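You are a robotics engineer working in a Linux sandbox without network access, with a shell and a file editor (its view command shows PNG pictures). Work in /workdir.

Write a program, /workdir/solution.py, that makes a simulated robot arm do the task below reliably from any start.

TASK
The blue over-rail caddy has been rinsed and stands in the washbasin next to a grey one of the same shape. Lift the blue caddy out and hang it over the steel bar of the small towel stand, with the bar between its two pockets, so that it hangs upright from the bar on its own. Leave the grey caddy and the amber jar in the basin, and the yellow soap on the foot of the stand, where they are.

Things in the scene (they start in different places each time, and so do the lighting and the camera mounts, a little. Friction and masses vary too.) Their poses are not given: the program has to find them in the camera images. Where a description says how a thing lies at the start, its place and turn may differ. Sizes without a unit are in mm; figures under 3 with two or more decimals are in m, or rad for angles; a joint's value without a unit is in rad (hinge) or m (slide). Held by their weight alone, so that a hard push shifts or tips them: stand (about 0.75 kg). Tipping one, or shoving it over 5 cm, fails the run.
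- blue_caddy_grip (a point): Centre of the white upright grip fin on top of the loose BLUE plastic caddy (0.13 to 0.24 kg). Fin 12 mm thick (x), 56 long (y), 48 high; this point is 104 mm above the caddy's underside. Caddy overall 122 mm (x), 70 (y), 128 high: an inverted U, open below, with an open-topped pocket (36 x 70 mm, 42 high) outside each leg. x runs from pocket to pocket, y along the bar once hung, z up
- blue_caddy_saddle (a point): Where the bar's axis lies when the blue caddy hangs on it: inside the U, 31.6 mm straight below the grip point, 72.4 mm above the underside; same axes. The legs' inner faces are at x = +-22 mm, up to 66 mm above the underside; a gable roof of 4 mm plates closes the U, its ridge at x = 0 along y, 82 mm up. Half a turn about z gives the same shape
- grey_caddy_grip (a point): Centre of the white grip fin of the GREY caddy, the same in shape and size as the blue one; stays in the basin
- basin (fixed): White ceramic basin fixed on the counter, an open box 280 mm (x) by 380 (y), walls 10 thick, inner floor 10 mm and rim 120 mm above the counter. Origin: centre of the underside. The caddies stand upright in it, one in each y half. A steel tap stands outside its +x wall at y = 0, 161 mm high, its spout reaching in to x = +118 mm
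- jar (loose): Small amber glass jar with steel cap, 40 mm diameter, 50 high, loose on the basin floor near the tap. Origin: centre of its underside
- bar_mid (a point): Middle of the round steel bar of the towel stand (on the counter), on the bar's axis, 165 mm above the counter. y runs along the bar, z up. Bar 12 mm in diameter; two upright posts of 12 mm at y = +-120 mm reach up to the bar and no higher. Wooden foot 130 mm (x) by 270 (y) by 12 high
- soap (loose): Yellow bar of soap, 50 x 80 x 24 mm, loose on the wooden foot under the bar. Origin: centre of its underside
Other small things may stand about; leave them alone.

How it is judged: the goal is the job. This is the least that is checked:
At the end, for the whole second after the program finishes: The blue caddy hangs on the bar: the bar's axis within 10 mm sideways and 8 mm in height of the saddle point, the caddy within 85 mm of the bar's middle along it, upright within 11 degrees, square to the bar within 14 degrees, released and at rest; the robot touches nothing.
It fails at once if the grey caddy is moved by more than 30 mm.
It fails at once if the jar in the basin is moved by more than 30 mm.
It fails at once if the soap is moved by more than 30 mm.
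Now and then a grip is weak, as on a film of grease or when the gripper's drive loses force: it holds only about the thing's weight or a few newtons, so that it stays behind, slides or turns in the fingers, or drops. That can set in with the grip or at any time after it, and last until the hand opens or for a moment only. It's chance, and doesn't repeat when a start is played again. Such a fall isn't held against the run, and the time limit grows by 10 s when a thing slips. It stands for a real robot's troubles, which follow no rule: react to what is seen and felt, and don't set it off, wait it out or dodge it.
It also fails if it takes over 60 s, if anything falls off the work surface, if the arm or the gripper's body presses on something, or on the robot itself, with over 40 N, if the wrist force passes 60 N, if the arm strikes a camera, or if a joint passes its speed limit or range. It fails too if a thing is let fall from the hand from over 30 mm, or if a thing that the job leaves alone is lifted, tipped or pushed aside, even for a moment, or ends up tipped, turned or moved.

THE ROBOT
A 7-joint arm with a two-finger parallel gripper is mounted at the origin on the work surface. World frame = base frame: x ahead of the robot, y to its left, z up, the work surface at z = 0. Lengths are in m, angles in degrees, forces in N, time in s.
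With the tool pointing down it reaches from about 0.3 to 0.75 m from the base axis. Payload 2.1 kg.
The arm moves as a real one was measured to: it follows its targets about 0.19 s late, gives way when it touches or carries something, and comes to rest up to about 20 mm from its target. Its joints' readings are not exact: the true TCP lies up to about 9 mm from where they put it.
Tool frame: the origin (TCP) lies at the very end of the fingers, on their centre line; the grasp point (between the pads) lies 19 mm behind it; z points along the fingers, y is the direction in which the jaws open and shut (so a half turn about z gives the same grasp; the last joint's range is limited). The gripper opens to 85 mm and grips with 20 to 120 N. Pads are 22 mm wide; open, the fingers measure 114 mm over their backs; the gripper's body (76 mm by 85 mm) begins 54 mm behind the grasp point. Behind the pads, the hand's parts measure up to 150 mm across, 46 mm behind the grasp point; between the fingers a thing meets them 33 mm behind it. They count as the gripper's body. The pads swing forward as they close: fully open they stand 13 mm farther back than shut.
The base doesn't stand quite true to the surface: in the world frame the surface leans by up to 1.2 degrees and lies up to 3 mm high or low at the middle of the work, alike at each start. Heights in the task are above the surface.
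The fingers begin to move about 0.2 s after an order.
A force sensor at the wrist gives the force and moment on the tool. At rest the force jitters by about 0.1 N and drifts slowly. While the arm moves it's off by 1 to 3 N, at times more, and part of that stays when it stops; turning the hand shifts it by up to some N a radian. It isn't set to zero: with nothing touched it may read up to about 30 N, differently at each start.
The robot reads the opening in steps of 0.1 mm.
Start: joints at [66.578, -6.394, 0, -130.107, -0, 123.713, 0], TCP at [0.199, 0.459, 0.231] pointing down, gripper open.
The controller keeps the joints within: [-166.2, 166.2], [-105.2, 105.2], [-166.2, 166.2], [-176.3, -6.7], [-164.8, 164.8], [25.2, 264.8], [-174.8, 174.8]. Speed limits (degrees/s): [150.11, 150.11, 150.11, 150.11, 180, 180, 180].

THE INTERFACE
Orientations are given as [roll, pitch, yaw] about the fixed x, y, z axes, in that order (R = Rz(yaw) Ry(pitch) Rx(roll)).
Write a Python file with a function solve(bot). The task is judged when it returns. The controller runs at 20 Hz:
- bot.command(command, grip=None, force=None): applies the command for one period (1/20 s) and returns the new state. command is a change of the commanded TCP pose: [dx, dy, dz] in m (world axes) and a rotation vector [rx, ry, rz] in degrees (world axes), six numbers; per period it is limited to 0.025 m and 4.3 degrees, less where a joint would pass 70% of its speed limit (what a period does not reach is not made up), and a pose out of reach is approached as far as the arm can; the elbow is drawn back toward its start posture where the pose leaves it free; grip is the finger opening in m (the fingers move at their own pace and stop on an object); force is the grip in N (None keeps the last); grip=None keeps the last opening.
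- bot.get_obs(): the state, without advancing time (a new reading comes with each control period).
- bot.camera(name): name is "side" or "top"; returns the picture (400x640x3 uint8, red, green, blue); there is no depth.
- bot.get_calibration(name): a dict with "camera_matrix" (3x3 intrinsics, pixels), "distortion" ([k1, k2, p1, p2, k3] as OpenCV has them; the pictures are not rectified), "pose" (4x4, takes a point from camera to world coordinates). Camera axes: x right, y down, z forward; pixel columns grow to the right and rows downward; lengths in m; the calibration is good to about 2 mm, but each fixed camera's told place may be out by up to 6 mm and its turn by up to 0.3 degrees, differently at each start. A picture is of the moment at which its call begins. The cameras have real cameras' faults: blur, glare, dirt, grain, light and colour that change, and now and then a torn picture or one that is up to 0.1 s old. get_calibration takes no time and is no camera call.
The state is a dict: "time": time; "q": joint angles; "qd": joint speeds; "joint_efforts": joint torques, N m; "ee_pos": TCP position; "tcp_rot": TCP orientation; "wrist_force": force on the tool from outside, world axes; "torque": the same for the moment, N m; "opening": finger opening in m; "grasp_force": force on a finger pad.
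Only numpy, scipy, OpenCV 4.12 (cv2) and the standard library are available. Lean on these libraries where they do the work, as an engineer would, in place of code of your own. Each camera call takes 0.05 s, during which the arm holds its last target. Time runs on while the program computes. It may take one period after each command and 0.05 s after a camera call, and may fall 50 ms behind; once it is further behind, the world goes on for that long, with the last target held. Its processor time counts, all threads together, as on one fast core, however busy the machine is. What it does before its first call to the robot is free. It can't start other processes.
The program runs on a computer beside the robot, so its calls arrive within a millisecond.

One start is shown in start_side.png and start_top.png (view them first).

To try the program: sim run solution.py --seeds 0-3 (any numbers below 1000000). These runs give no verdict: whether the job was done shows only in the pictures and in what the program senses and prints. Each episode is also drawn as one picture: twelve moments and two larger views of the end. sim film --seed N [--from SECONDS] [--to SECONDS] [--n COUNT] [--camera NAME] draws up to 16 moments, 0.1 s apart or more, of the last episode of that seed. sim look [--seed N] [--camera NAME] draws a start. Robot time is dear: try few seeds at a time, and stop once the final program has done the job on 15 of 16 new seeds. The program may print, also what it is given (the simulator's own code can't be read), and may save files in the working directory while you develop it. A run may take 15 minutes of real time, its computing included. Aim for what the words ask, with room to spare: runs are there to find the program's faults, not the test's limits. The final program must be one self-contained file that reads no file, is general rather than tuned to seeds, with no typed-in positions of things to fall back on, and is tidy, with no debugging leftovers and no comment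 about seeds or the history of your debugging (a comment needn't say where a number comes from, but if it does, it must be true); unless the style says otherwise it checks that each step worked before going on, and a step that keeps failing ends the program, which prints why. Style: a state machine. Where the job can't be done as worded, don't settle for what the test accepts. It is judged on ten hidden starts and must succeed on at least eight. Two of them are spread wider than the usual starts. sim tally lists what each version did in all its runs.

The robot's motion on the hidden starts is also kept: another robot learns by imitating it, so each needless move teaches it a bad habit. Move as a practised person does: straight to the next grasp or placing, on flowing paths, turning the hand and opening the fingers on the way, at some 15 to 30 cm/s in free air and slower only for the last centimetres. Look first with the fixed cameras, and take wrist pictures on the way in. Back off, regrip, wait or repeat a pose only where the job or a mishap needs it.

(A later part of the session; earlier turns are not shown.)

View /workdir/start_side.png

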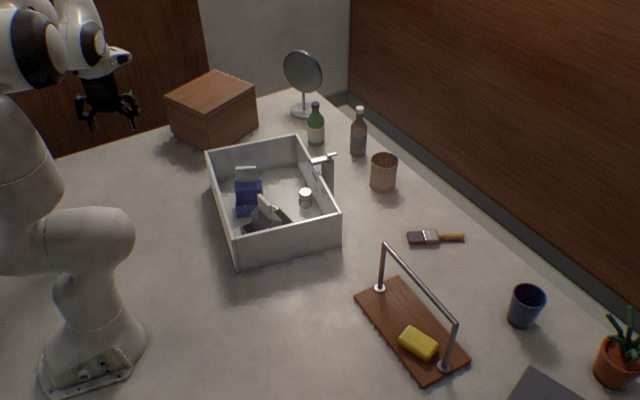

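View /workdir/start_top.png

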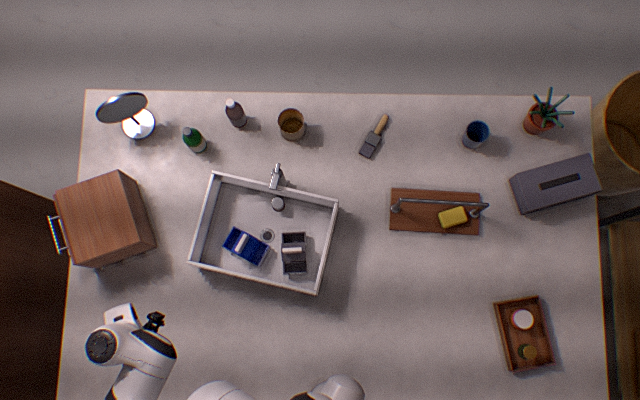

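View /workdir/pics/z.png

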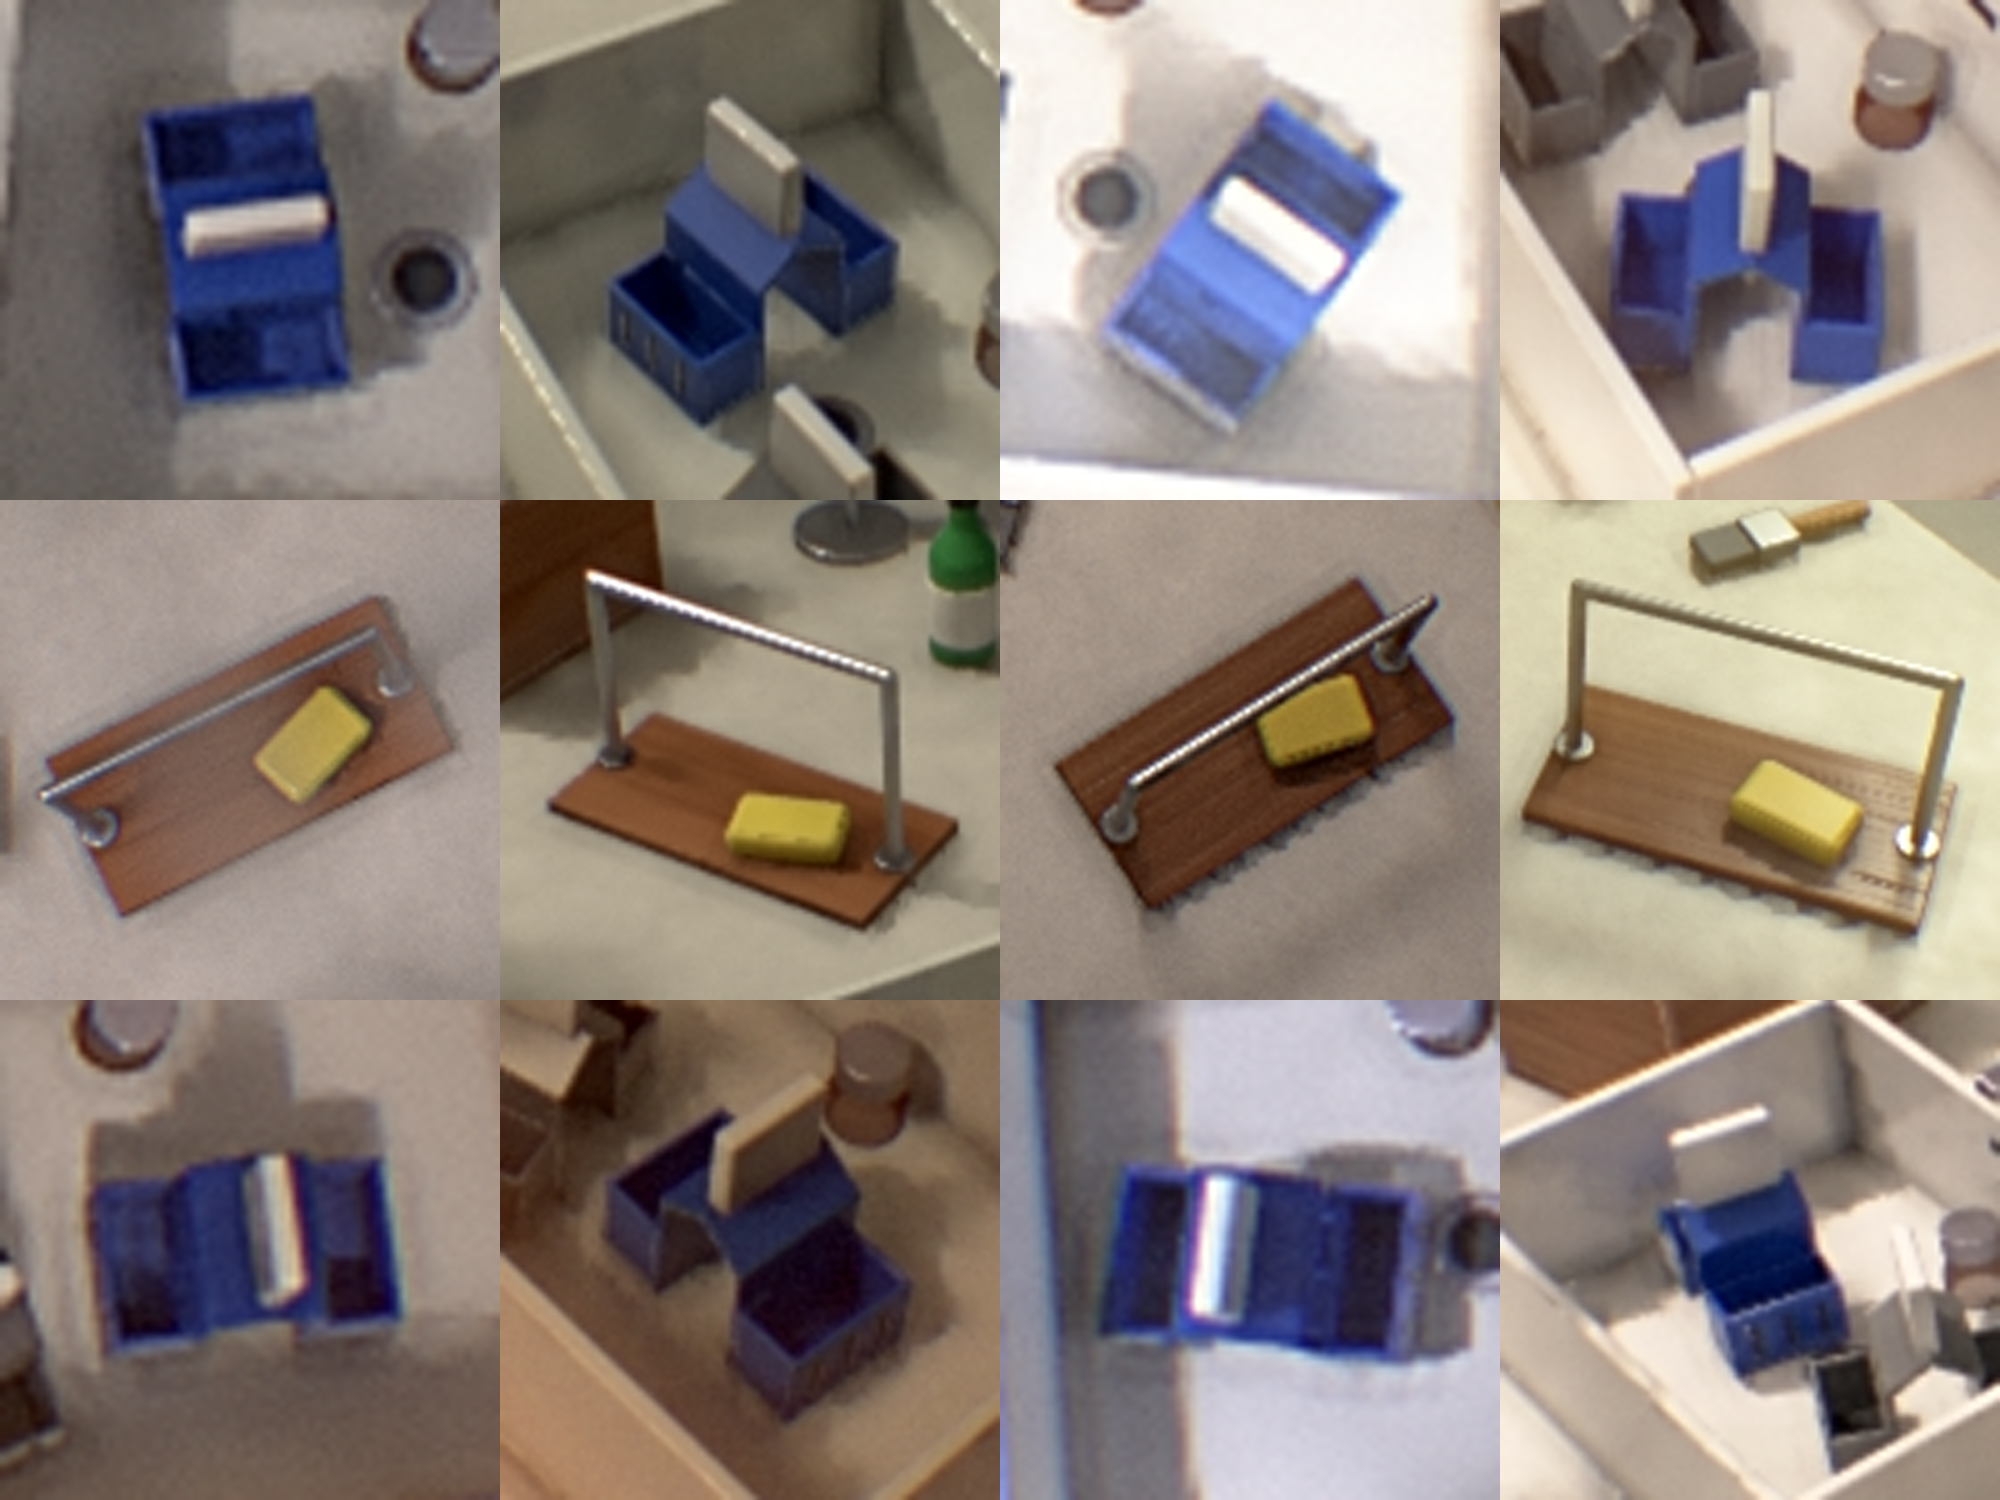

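```bash
cd /workdir; cat > dev/feat.py <<'E'
import pickle,cv2,numpy as np
for n in ('top','side'):
  out=[]
  for i in (0,2,4,6,8,9,11,13,15,17,20,22):
    im=np.mean(pickle.load(open('data/g%03d.pkl'%i,'rb'))[n][:2],0).astype(np.float32)
    l=np.log(cv2.GaussianBlur(im,(0,0),0.8)+10)
    roi=l[150:330,150:480].reshape(-1,3)
    br=l[...,2]-l[...,0]; br-=np.median(roi[:,2]-roi[:,0])
    bg=l[...,2]-l[...,1]; bg-=np.median(roi[:,2]-roi[:,1])
    rg=bg-br
    blue=np.minimum(br,1.5*bg); wood=np.minimum(-br,2*rg); yel=-bg-np.abs(rg)
    out.append(np.clip(np.dstack([blue,yel,wood])*300,0,255).astype(np.uint8))
  cv2.imwrite('pics/f_%s.png'%n,np.vstack([np.hstack(out[i:i+3]) for i in range(0,12,3)]))
E
python3 dev/feat.py
```

View /workdir/pics/f_top.png

View /workdir/pics/sheet_top12.png

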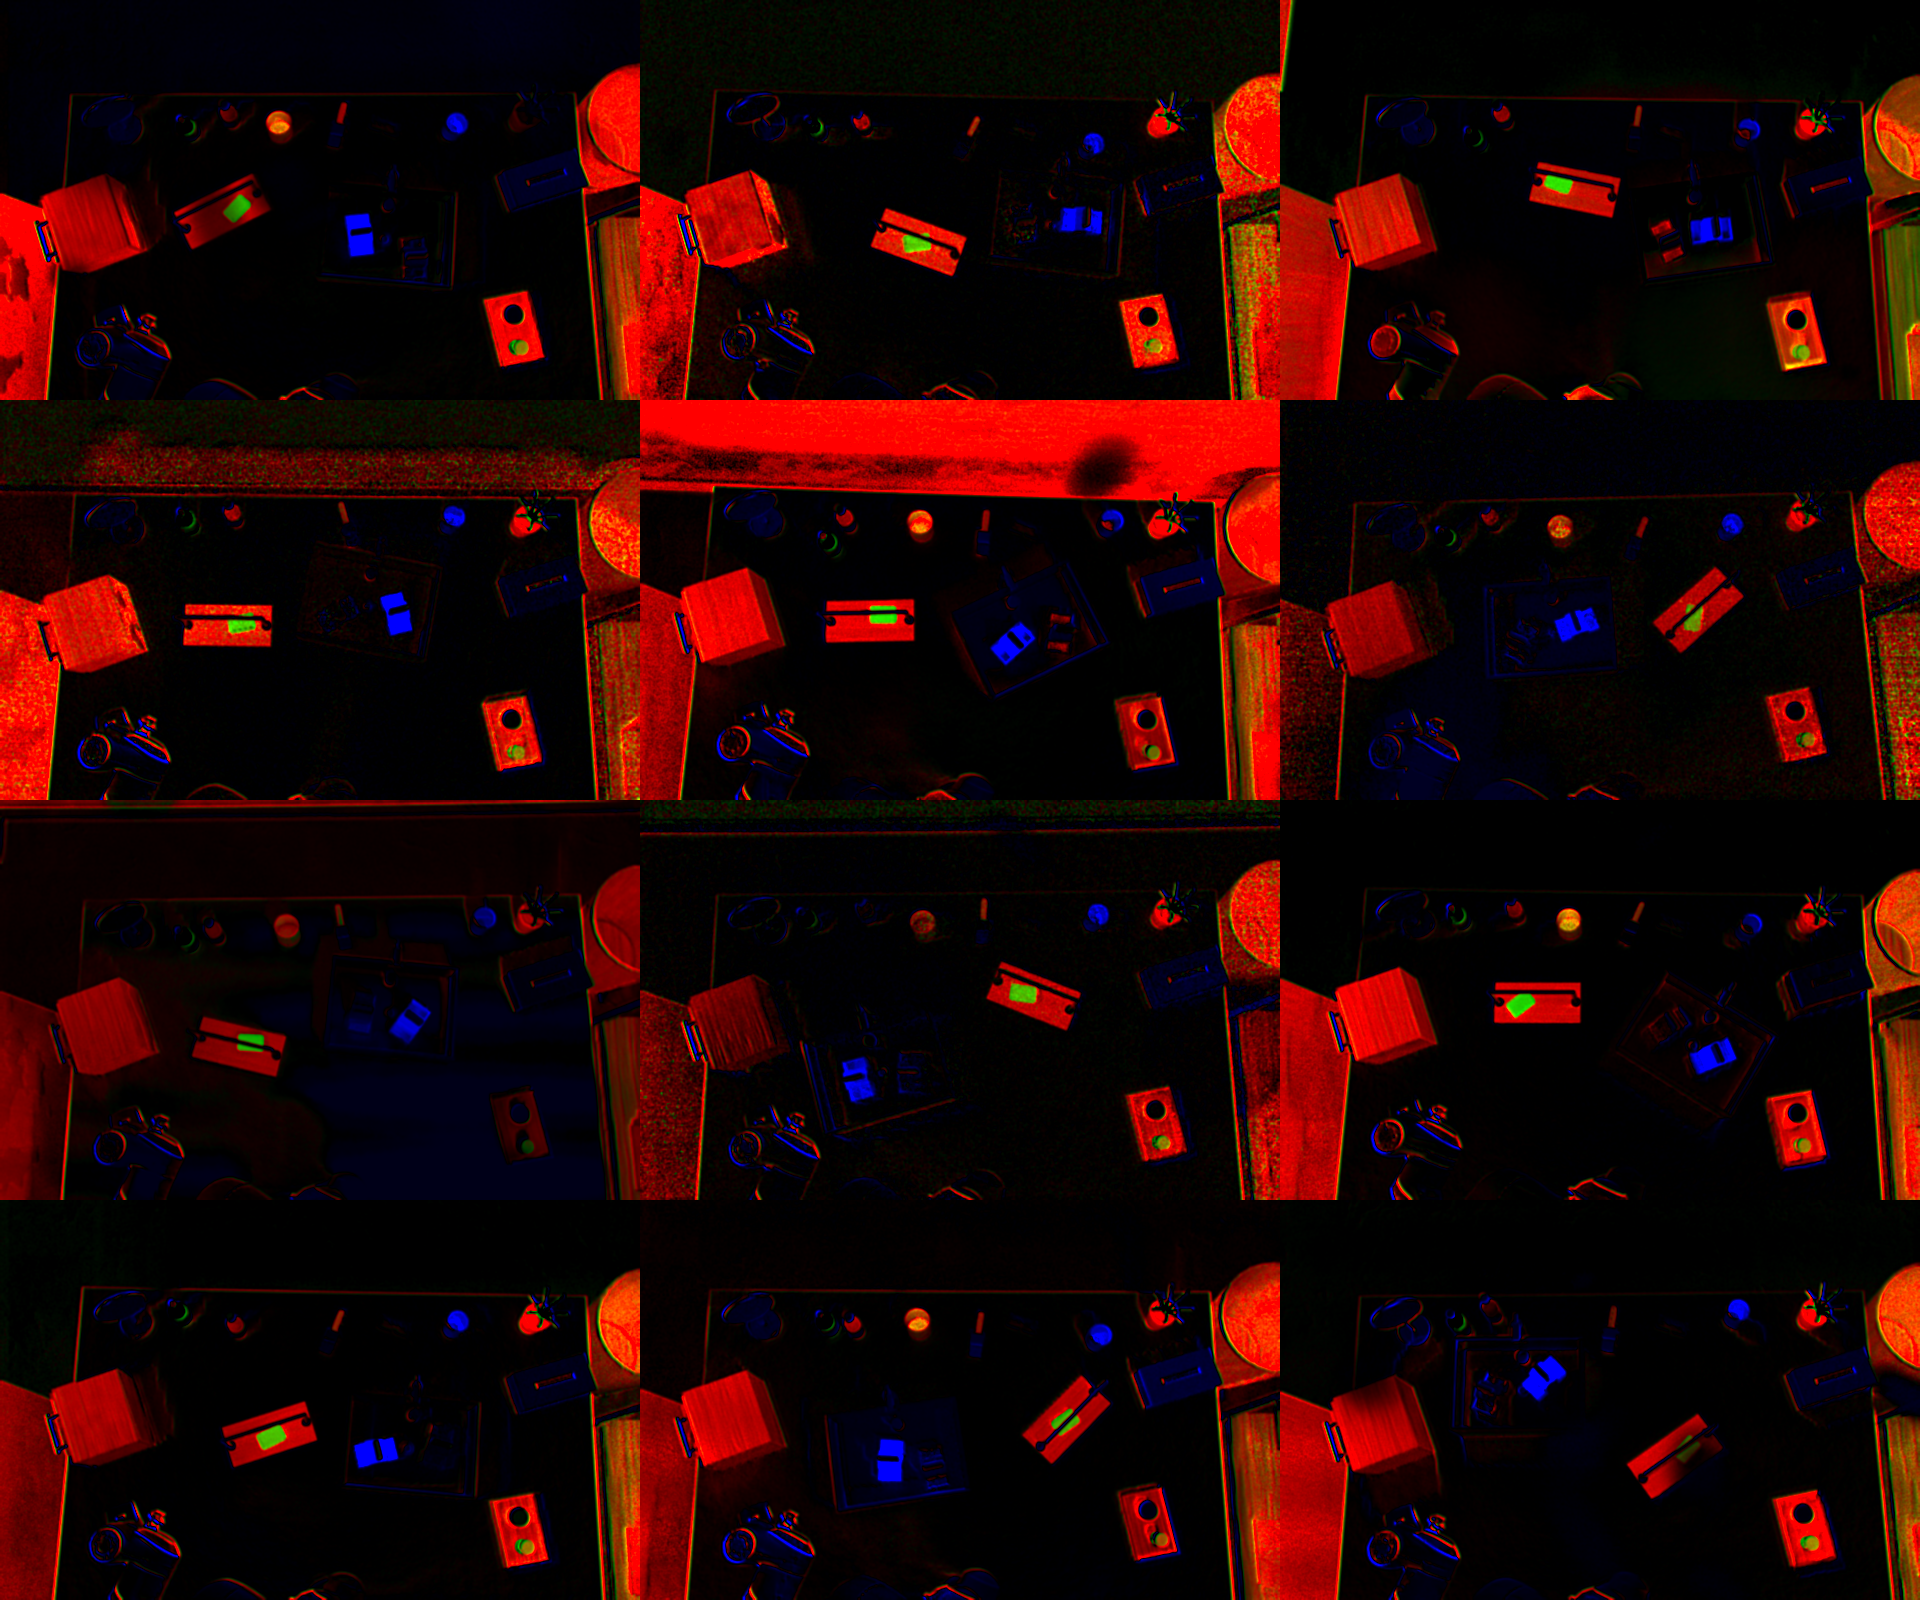

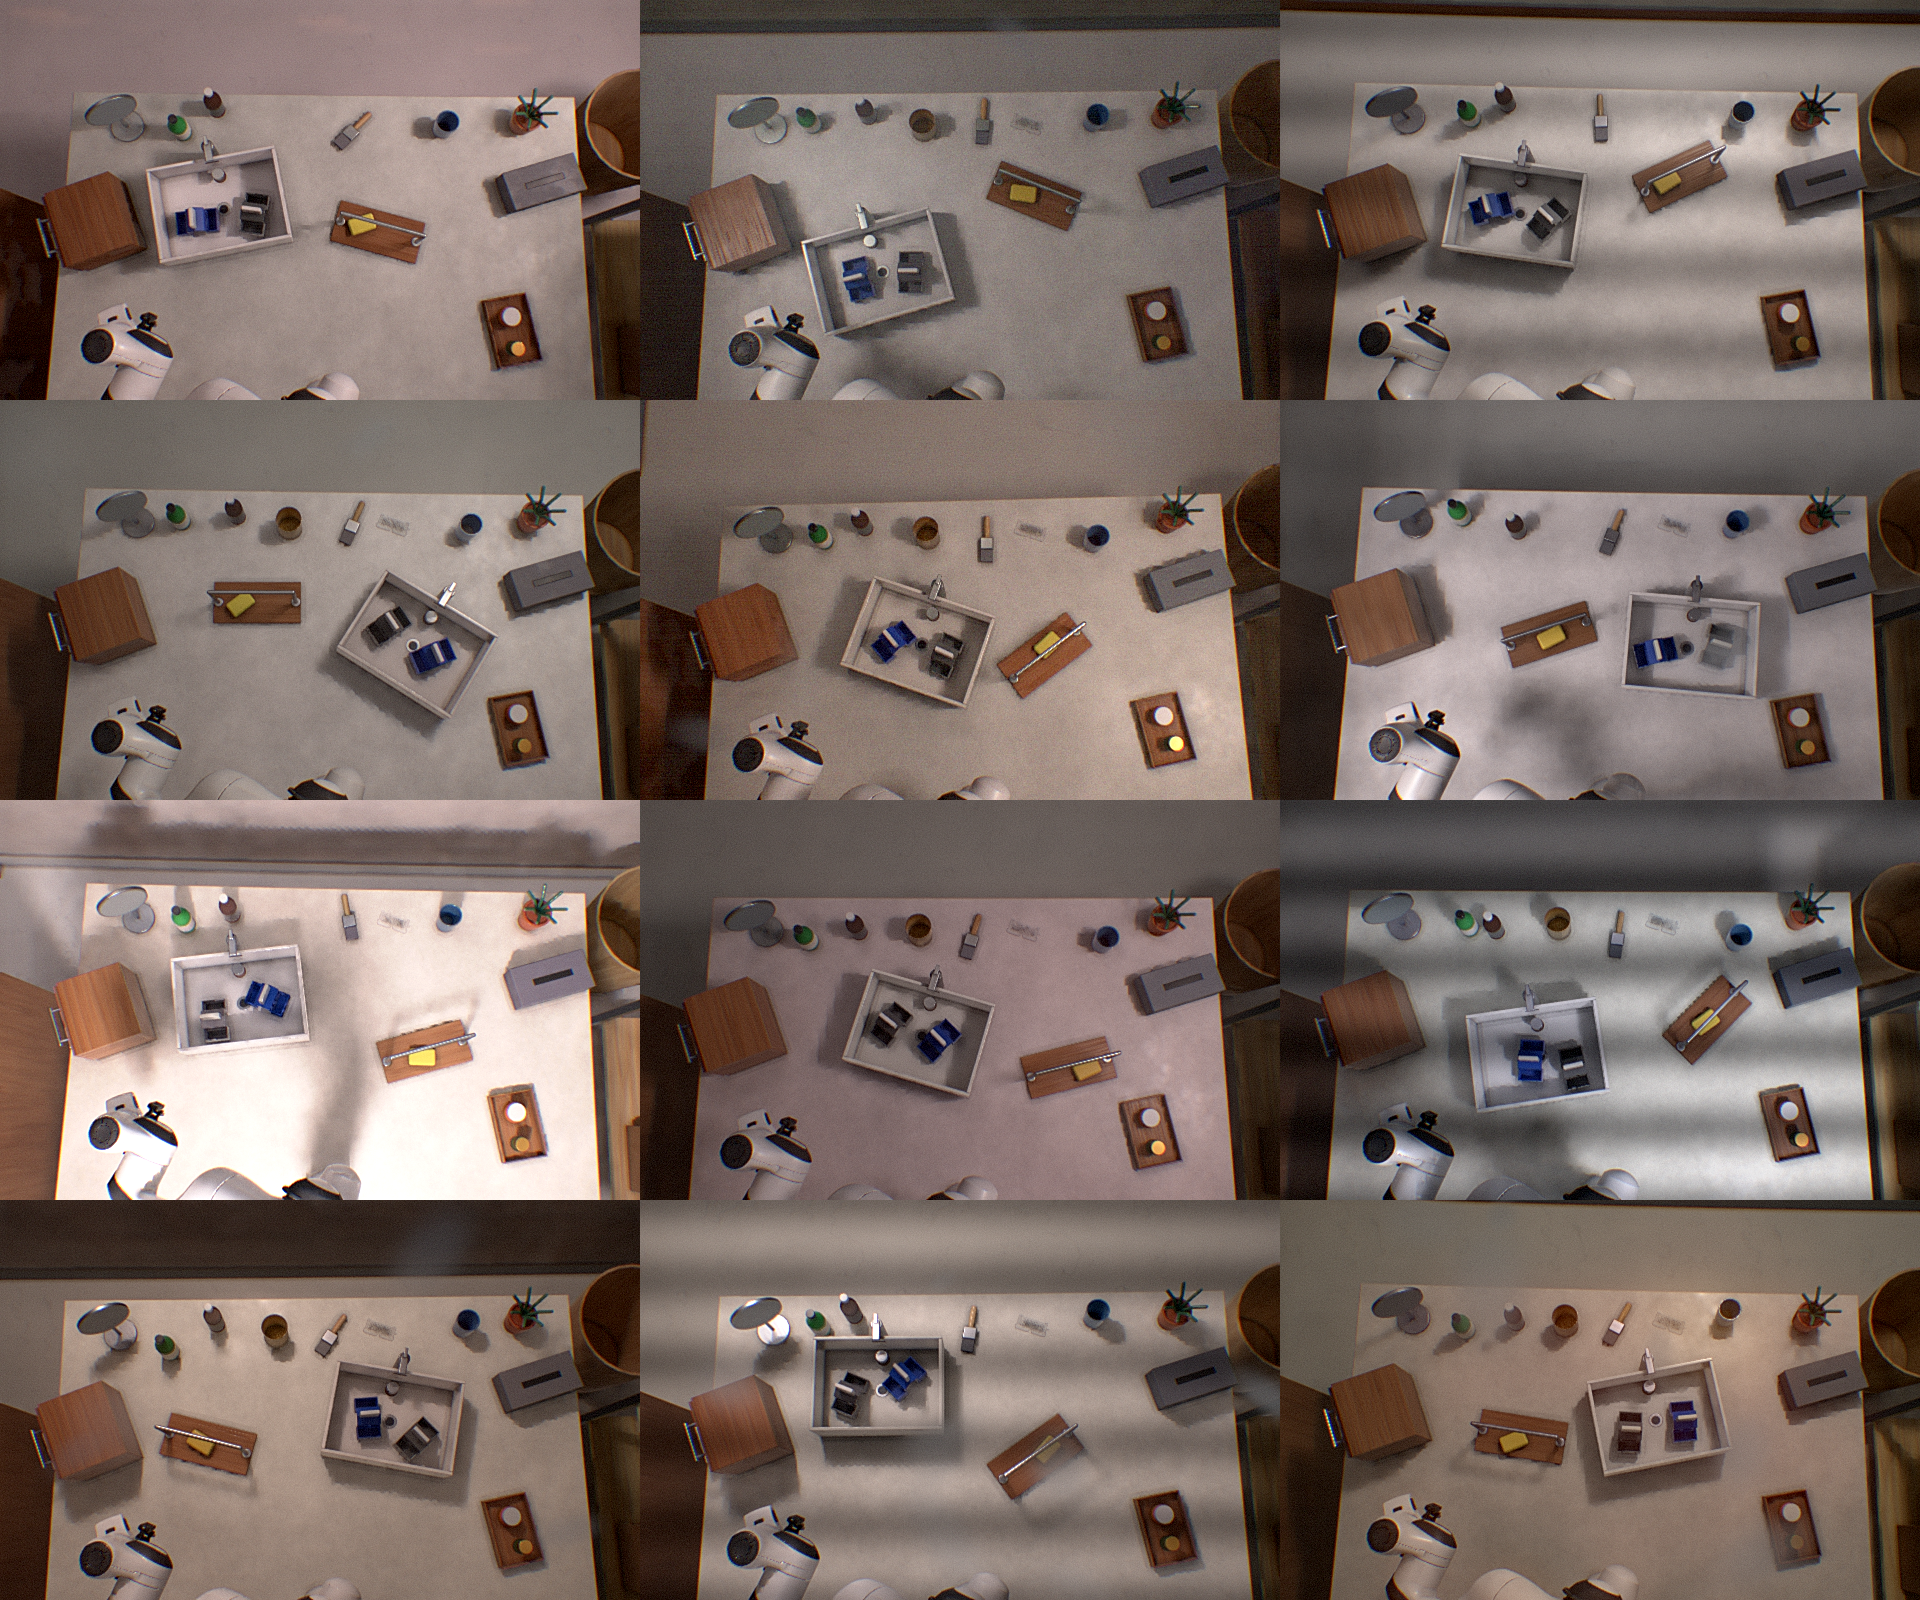

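```bash
cd /workdir; cat > dev/vis.py <<'E'
import cv2
import numpy as np
from scipy.optimize import least_squares
from scipy.spatial.transform import Rotation

cv2.setNumThreads(1)
MM = 1e-3
UP = np.array([0.0, 0.0, 1.0])

# ------------------------------------------------------------------ geometry


def turn(rotvec):
    return cv2.Rodrigues(np.asarray(rotvec, float))[0]


def rotvec_of(rot):
    return Rotation.from_matrix(rot).as_rotvec()


def frame(pos=(0, 0, 0), rot=None):
    pose = np.eye(4)
    pose[:3, 3] = pos
    if rot is not None:
        pose[:3, :3] = rot
    return pose


def nudge(pose, step):
    """The pose shifted by step[:3] and turned about its origin by step[3:], in world axes."""
    return frame(pose[:3, 3] + step[:3], turn(step[3:]) @ pose[:3, :3])


def apply(pose, points):
    return points @ pose[:3, :3].T + pose[:3, 3]


def box(xs, ys, zs):
    return MM * np.array([(x, y, z) for x in xs for y in ys for z in zs], float)


def prism(section, ys):
    return MM * np.array([(x, y, z) for x, z in section for y in ys], float)


class Shape:
    """Convex solids of one colour, and solids of other colours in front of them."""

    def __init__(self, colour, solids, covers):
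        self.colour, self.solids, self.covers = colour, solids, covers
        self.corners = np.vstack(solids + covers)


# The caddy's origin is its grip point, the stand's the centre of its underside.
GRIP_HEIGHT = 104 * MM
SADDLE_BELOW_GRIP = 31.6 * MM
BAR_HEIGHT = 165 * MM
CADDY = Shape(
    "blue",
    [solid * (side, 1, 1) - GRIP_HEIGHT * UP for side in (-1, 1) for solid in (
        box((22, 61), (-35, 35), (0, 42)),
        box((22, 25), (-35, 35), (0, 66)),
        prism(((0, 80), (0, 84.5), (25, 67), (22, 64)), (-35, 35)))],
    [box((-6, 6), (-28, 28), (-22, 24))])
STAND = Shape(
    "wood",
    [box((-65, 65), (-135, 135), (0, 12))],
    [box((-5, 5), (-126, 126), (160, 170)),
     box((-5, 5), (-125, -115), (12, 165)),
     box((-5, 5), (115, 125), (12, 165))])

# -------------------------------------------------------------------- vision


class Camera:
    def __init__(self, calibration):
        self.matrix = np.array(calibration["camera_matrix"], float)
        self.distortion = np.array(calibration["distortion"], float)
        self.pose = np.array(calibration["pose"], float)

    def project(self, points, pose=None):
        pose = self.pose if pose is None else pose
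        local = (points - pose[:3, 3]) @ pose[:3, :3]
        flat = local[:, :2] / local[:, 2:]
        r2 = (flat ** 2).sum(1, keepdims=True)
        k1, k2, _, _, k3 = self.distortion
        flat *= 1 + r2 * (k1 + r2 * (k2 + r2 * k3))
        return flat * self.matrix.diagonal()[:2] + self.matrix[:2, 2]

    def at_height(self, pixel, z):
        flat = cv2.undistortPoints(np.reshape(pixel, (1, 1, 2)).astype(float), self.matrix, self.distortion)
        ray = self.pose[:3, :3] @ np.append(flat.ravel(), 1)
        return self.pose[:3, 3] + ray * (z - self.pose[2, 3]) / ray[2]


def sample(image, pixels):
    return cv2.remap(image, pixels.astype(np.float32), None, cv2.INTER_LINEAR, borderMode=cv2.BORDER_REPLICATE)


class View:
    """A picture with its colour maps: log ratios against the counter's grey."""

    def __init__(self, camera, picture):
        self.camera = camera
        self.rgb = cv2.GaussianBlur(picture.astype(np.float32), (0, 0), 0.7)
        red, green, blue = cv2.split(cv2.log(self.rgb + 10))
        counter = np.s_[150:330:4, 150:480:4]
        over_red, over_green = (d - np.median(d[counter]) for d in (blue - red, blue - green))
        self.colour = {"blue": np.minimum(over_red, 1.5 * over_green),
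                       "wood": -over_red,
                       "yellow": -over_green - np.abs(over_green - over_red)}


def draw(camera, shape, pose, zoom=3, margin=5):
    """The shape's coloured silhouette: (mask, top left pixel, hulls of the solids)."""
    pixels = camera.project(apply(pose, shape.corners))
    origin = np.floor(pixels.min(0)).astype(int) - margin
    width, height = np.ceil(pixels.max(0)).astype(int) + margin - origin
    mask = np.zeros((height * zoom, width * zoom), np.uint8)
    hulls = []
    for k, solid in enumerate(((pixels - origin + 0.5) * zoom - 0.5).reshape(-1, 8, 2).astype(np.float32)):
        hull = cv2.convexHull(solid, returnPoints=False).ravel()
        cv2.fillConvexPoly(mask, np.rint(solid[hull]).astype(np.int32), 1 if k < len(shape.solids) else 2)
        hulls.append(hull + 8 * k)
    return mask, origin, hulls


def overlap(view, shape, pose):
    """Intersection over union of the shape's silhouette and its colour around it."""
    mask, origin, _ = draw(view.camera, shape, pose, zoom=1, margin=8)
    size = mask.shape[::-1]
    seen = cv2.getRectSubPix(view.colour[shape.colour], size, tuple(origin + (np.array(size) - 1) / 2))
    seen = np.clip((seen - 0.1) / 0.25, 0, 1)
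    model = mask == 1
    return seen[model].sum() / (model.sum() + seen[~model].sum() + 1e-6)


def outline(camera, shape, pose, spacing=3.0):
    """Points (in the shape's frame) on the border of its colour, with their outward image normals."""
    zoom = 3
    mask, origin, hulls = draw(camera, shape, pose, zoom)
    pixels = camera.project(apply(pose, shape.corners))
    points, normals = [], []
    for k, hull in enumerate(hulls[:len(shape.solids)]):
        for a, b in zip(hull, np.roll(hull, -1)):
            dx, dy = pixels[b] - pixels[a]
            length = np.hypot(dx, dy)
            count = int(length / spacing)
            if count:
                share = (np.arange(count)[:, None] + 0.5) / count
                points.append(shape.corners[a] + share * (shape.corners[b] - shape.corners[a]))
                normals.append(np.tile((dy / length, -dx / length), (count, 1)))
    points, normals = np.vstack(points), np.vstack(normals)
    at = camera.project(apply(pose, points)) - origin + 0.5

    def label(offset):
        col, row = ((at + offset * normals) * zoom).astype(int).T
        return mask[row, col]

    keep = (label(-1.0) == 1) & (label(-2.0) == 1) & (label(1.0) == 0) & (label(2.5) == 0)
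    return points[keep], normals[keep]


def find_edges(view, shape, pose, reach):
    """Matches the outline to edges at most `reach` pixels off: (points, normals, offsets, share found)."""
    points, normals = outline(view.camera, shape, pose)
    pixels = view.camera.project(apply(pose, points))
    steps = np.arange(-reach - 1.5, reach + 1.6, 0.25)
    lines = pixels[:, None] + steps[:, None] * normals[:, None]
    colour, rgb = sample(view.colour[shape.colour], lines), sample(view.rgb, lines)
    drop = np.clip(colour[:, :-12] - colour[:, 12:], 0, 0.3) * (colour[:, 12:] < 0.7 * colour[:, :-12])
    slope = np.linalg.norm(rgb[:, 3:-9] - rgb[:, 9:-3], axis=2)
    steps = steps[6:-6]
    best = np.argmax(drop * slope * np.exp(-0.5 * (steps / (1.5 * reach)) ** 2), axis=1)
    found = (drop[np.arange(len(best)), best] > 0.1) & (best > 0) & (best < len(steps) - 1)
    offsets = (pixels * normals).sum(1) + steps[best]
    return points[found], normals[found], offsets[found], found.mean()


def edge_errors(camera, camera_pose, pose, edges, sigma=1.5):
    """Distances from the outline to its edges, squashed so that stray edges count little."""
    points, normals, offsets, _ = edges
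    error = (camera.project(apply(pose, points), camera_pose) * normals).sum(1) - offsets
    return np.sign(error) * np.sqrt(np.log1p(error ** 2)) / sigma


def slide(view, shape, pose, reach):
    """The image shift within `reach` pixels that lays the silhouette best on its colour."""
    mask, origin, _ = draw(view.camera, shape, pose, zoom=1)
    size = np.array(mask.shape[::-1]) + 2 * reach
    seen = cv2.getRectSubPix(view.colour[shape.colour], tuple(map(int, size)), tuple(origin - reach + (size - 1) / 2))
    match = cv2.matchTemplate(np.clip(seen, 0, 0.4), (mask == 1).astype(np.float32), cv2.TM_CCOEFF)
    return np.array(cv2.minMaxLoc(match)[3]) - reach


SURFACE = frame((0.5, 0, 0))


def on_surface(surface, x, y, yaw, height):
    return surface @ frame((x - SURFACE[0, 3], y, height), turn(yaw * UP))


def search_stand(views):
    """Rough (x, y, yaw) of the wooden foot: a rectangle of its size with the soap on it."""
    cell = 5 * MM
    xs, ys = np.arange(0.1, 0.95, cell), np.arange(-0.75, 0.75, cell)
    grid = np.stack(np.meshgrid(xs, ys, [12 * MM], indexing="ij"), -1).reshape(-1, 3)
    wood = yellow = 0
    for view, weight in zip(views, (0.6, 0.4)):
        pixels = view.camera.project(grid).reshape(len(xs), len(ys), 2)
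        wood += weight * np.clip((sample(view.colour["wood"], pixels) - 0.05) / 0.3, 0, 1)
        yellow += weight * np.clip((sample(view.colour["yellow"], pixels) - 0.1) / 0.3, 0, 1)
    soap = np.minimum(cv2.boxFilter(yellow, -1, (37, 37), normalize=False) * cell ** 2 / (0.05 * 0.08), 1)
    radius = np.hypot(xs[:, None], ys)
    bonus = 0.3 * soap - 9.0 * ((radius < 0.25) | (radius > 0.85))
    u, v = np.mgrid[-35:36, -35:36] * cell
    best = (-np.inf,)
    for yaw in np.radians(np.arange(-90, 90, 6)):
        beyond = np.maximum(np.abs(u * np.cos(yaw) + v * np.sin(yaw)) - 0.065,
                            np.abs(v * np.cos(yaw) - u * np.sin(yaw)) - 0.135)
        inside, rim, ring = beyond < 0, (beyond < 0) & (beyond > -0.02), (beyond > 0) & (beyond < 0.02)
        kernel = 0.5 * inside / inside.sum() + 0.5 * rim / rim.sum() - ring / ring.sum()
        score = cv2.filter2D(wood, -1, kernel.astype(np.float32)) + bonus
        i, j = np.unravel_index(score.argmax(), score.shape)
        best = max(best, (score[i, j], xs[i], ys[j], yaw))
    return best[0], np.array(best[1:])


def blue_blobs(view):
    mask = cv2.morphologyEx((view.colour["blue"] > 0.22).astype(np.uint8), cv2.MORPH_OPEN, np.ones((2, 2)))
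    mask = cv2.morphologyEx(mask, cv2.MORPH_CLOSE, np.ones((7, 7)))
    _, _, stats, centres = cv2.connectedComponentsWithStats(mask)
    order = np.argsort(-stats[1:, cv2.CC_STAT_AREA])[:4] + 1
    return [centres[k] for k in order if stats[k, cv2.CC_STAT_AREA] > 150]


def search_caddy(views):
    """Rough (x, y, yaw) of the blue caddy standing in the basin."""
    top = views[0]
    best = (0.0, 0.0, 0.0, 0.0)
    for centre in blue_blobs(top):
        x, y, _ = top.camera.at_height(centre, 0.05)
        if not 0.25 < np.hypot(x, y) < 0.85:
            continue
        for yaw in np.radians(np.arange(-90, 90, 10)):
            pose = on_surface(SURFACE, x, y, yaw, 0.114)
            best = max(best, (np.mean([overlap(view, CADDY, pose) for view in views]), x, y, yaw))
    return best[0], np.array(best[1:])


def survey(views, stand, caddy, plane_sigma=(3e-3, 0.015, 0.015)):
    """Fits stand and caddy to both views at once, with the cameras' small errors as further unknowns."""
    sigma = np.array(list(plane_sigma) + 2 * (3 * [3 * MM] + 3 * [np.radians(0.13)]))
    told = [view.camera.pose for view in views]

    def unpack(p):
        slack = p[6:] * sigma
        surface = nudge(SURFACE, np.array([0, 0, slack[0], slack[1], slack[2], 0]))
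        poses = on_surface(surface, *p[0:3], 0), on_surface(surface, *p[3:6], 0.114)
        return poses, [nudge(told[0], slack[3:9]), nudge(told[1], slack[9:15])]

    def errors(p, edges):
        poses, mounts = unpack(p)
        return np.concatenate([p[6:]] + [edge_errors(views[v].camera, mounts[v], poses[s], edges[v][s])
                                         for v in range(2) for s in range(2)])

    p = np.concatenate([stand, caddy, np.zeros(len(sigma))])
    for reach in (7, 4, 2):
        poses, _ = unpack(p)
        edges = [[find_edges(view, shape, pose, reach) for shape, pose in zip((STAND, CADDY), poses)] for view in views]
        p = least_squares(errors, p, args=(edges,), method="lm", x_scale="jac", ftol=1e-2).x
        poses, mounts = unpack(p)
        for view, mount in zip(views, mounts):
            view.camera.pose = mount
    return poses, [[e[3] for e in row] for row in edges], p[6:]*sigma
E
cat > dev/tv.py <<'E'
import sys,pickle,time; sys.path.insert(0,'dev')
from vis import *
np.set_printoptions(precision=2,suppress=True,linewidth=200)
def crop(v,shape,pose,r):
    c=v.camera.project(apply(pose,shape.corners)); m=((c.min(0)+c.max(0))/2).astype(int)
    z=240/(2*r)
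    M=np.array([[z,0,120-z*m[0]],[0,z,120-z*m[1]]])
    im=cv2.warpAffine(np.clip(v.rgb[...,::-1]*130/np.median(v.rgb[150:330,150:480]),0,255).astype(np.uint8),M,(240,240),flags=cv2.INTER_CUBIC)
    pts,_=outline(v.camera,shape,pose)
    for p in v.camera.project(apply(pose,pts)): cv2.circle(im,tuple(np.rint(M@[*p,1]).astype(int)),1,(0,255,0),-1)
    if shape is STAND: ex=np.array([[0,y,.165] for y in np.linspace(-.12,.12,9)])
    else: ex=box((-6,6),(-28,28),(24,))
    for p in v.camera.project(apply(pose,ex)): cv2.circle(im,tuple(np.rint(M@[*p,1]).astype(int)),1,(0,0,255),-1)
    return im
if __name__=='__main__':
  S=[];T=[]
  for i in range(24):
    d=pickle.load(open('data/g%03d.pkl'%i,'rb'))
    t0=time.time()
    views=[View(Camera(d[n+'_cal']),np.mean(d[n][:2],0)) for n in ('top','side')]
    t1=time.time();ss,st=search_stand(views); t2=time.time();cs,ca=search_caddy(views);t3=time.time()
    poses,q,sl=survey(views,st,ca);t4=time.time()
    S.append(sl)
    print(i,'%.2f %.2f'%(ss,cs),poses[0][:3,3]*1e3,poses[1][:3,3]*1e3,np.ravel(q),sl[0]*1e3,np.degrees(sl[1:3]),np.diff([t0,t1,t2,t3,t4]))
    T.append(np.hstack([crop(v,s,p,r) for s,p,r in ((STAND,poses[0],75),(CADDY,poses[1],40)) for v in views]))
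  S=np.array(S); print(S.mean(0)*1e3,S.std(0)*1e3)
  for b in (0,12): cv2.imwrite('pics/fit%d.png'%b,np.vstack([np.hstack(T[i:i+2]) for i in range(b,b+12,2)]))
E
OMP_NUM_THREADS=1 python3 dev/tv.py
```

View /workdir/pics/fit0.png

```text
0 0.86 0.81 [577.35 312.59  -3.44] [ 495.68 -104.31  113.43] [0.93 1.   0.99 1.  ] -1.2471880852793022 [-0.36  0.16] [0.02 0.08 0.01 0.05]
1 1.05 0.67 [ 515.9  -143.03   -2.22] [438.05 242.56 116.71] [0.99 0.77 0.63 0.41] -0.5401675503927641 [0.6  0.64] [0.01 0.08 0.01 0.05]
2 1.10 0.74 [482.48 141.09   0.28] [ 552.83 -351.42  114.88] [0.99 0.82 0.88 0.86] 0.47381692461055586 [-0.13  0.39] [0.01 0.07 0.01 0.05]
3 1.08 0.72 [ 543.39 -252.97    3.55] [498.15 198.69 110.05] [0.99 0.97 0.97 0.74] -0.6621611568214301 [-0.95 -0.01] [0.01 0.08 0.01 0.04]
4 1.05 0.72 [645.74 111.51   0.06] [ 518.02 -305.98  113.25] [0.99 1.   0.58 0.74] -0.6280434974086444 [ 0.04 -0.24] [0.01 0.07 0.01 0.04]
5 1.09 0.71 [ 549.8  -282.17    0.67] [414.69 376.95 112.05] [1. 1. 1. 1.] -0.47358285981850184 [-0.26  0.15] [0.01 0.07 0.01 0.04]
6 1.18 0.61 [536.72 296.32  -2.63] [ 571.63 -214.94  115.89] [0.99 0.79 0.86 0.61] 0.19536322682582238 [-0.52  0.21] [0.01 0.07 0.01 0.05]
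7 1.01 0.73 [ 636.34 -224.66    1.05] [381.49 358.66 112.78] [1.   0.86 0.99 0.88] 0.2633399518285104 [-0.28  0.13] [0.01 0.08 0.01 0.05]
8 1.08 0.79 [536.71 278.27  -3.7 ] [ 475.98 -157.    114.36] [0.99 0.97 1.   0.96] -1.1227342198775805 [-0.48  0.38] [0.01 0.08 0.01 0.05]
9 0.99 0.64 [ 577.9  -285.38    1.05] [535.62  93.26 112.61] [0.99 1.   0.97 0.59] -0.36758437999745924 [-0.43  0.53] [0.01 0.08 0.01 0.05]
10 1.08 0.75 [500.61 246.59   0.3 ] [ 532.32 -302.32  114.75] [0.97 0.92 0.99 0.93] 0.547389860261512 [-0.06  0.17] [0.01 0.08 0.01 0.05]
11 1.03 0.62 [466.87 288.79  -0.64] [ 537.37 -238.43  116.1 ] [0.99 1.   0.98 0.89] 0.8829642097437527 [-0.33  0.25] [0.01 0.07 0.01 0.05]
12 1.01 0.68 [ 508.61 -159.46    1.51] [531.4  386.19 110.31] [0.99 0.88 0.99 0.79] -0.01893860903891166 [-0.55 -0.03] [0.01 0.08 0.01 0.04]
13 0.97 0.73 [ 613.91 -204.06   -0.02] [361.04 331.79 111.9 ] [0.97 0.87 0.99 0.92] -0.7753287975308248 [-0.28  0.12] [0.01 0.07 0.01 0.05]
14 1.04 0.74 [ 669.17 -230.24   -0.73] [550.33 342.67 110.56] [0.99 0.86 0.98 0.85] -0.8151681727238136 [-0.37  0.47] [0.01 0.07 0.01 0.04]
15 1.13 0.78 [583.76 235.66  -3.  ] [ 423.5  -301.82  114.26] [0.97 1.   1.   0.86] -1.5041499526437399 [-0.26  0.3 ] [0.01 0.08 0.01 0.05]
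16 1.14 0.75 [ 447.85 -224.15    2.69] [493.04 232.4  113.74] [1.   0.93 0.97 0.93] 1.0102952308118849 [-0.33  0.44] [0.01 0.08 0.01 0.05]
17 1.09 0.74 [490.59 195.11  -2.13] [ 439.61 -126.46  113.51] [0.98 1.   0.87 0.96] -1.220443710400765 [-0.27  0.12] [0.01 0.08 0.01 0.05]
18 1.10 0.61 [ 435.95 -282.39    1.68] [580.87 199.4  114.99] [0.99 0.97 0.95 0.46] 1.4265593694506427 [0.04 0.41] [0.01 0.08 0.01 0.05]
19 0.99 0.78 [ 414.18 -316.52    0.06] [490.13  76.43 114.17] [1.   1.   0.73 0.79] 0.11054619773040598 [0.03 0.09] [0.01 0.08 0.01 0.05]
20 1.07 0.70 [ 539.28 -328.77    2.41] [409.59 209.14 111.12] [0.99 0.95 0.96 0.73] -1.2002008488740874 [-0.69  0.53] [0.01 0.08 0.02 0.05]
21 0.94 0.72 [491.37 344.77  -1.42] [ 559.42 -136.74  113.05] [1.   0.87 0.98 0.71] -0.9019122081885079 [-0.09  0.26] [0.01 0.07 0.01 0.04]
22 0.83 0.66 [ 432.18 -190.84    1.23] [669.26 203.14 112.07] [0.89 0.96 0.99 0.66] 0.11159833210618007 [-0.16  0.51] [0.01 0.07 0.01 0.05]
23 0.98 0.65 [465.3  257.97  -1.59] [ 520.23 -235.45  115.02] [0.98 0.95 0.9  0.76] -0.2090546668059349 [-0.29 -0.16] [0.01 0.07 0.01 0.04]
[-0.28 -4.63  4.23 -0.17  0.08 -0.45  0.06  0.3   0.28  0.17 -0.08  0.73  0.42 -0.44 -0.37] [0.77 5.08 3.88 1.09 0.77 0.48 0.84 1.17 0.51 1.09 0.77 0.94 0.78 0.7  0.79]
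```

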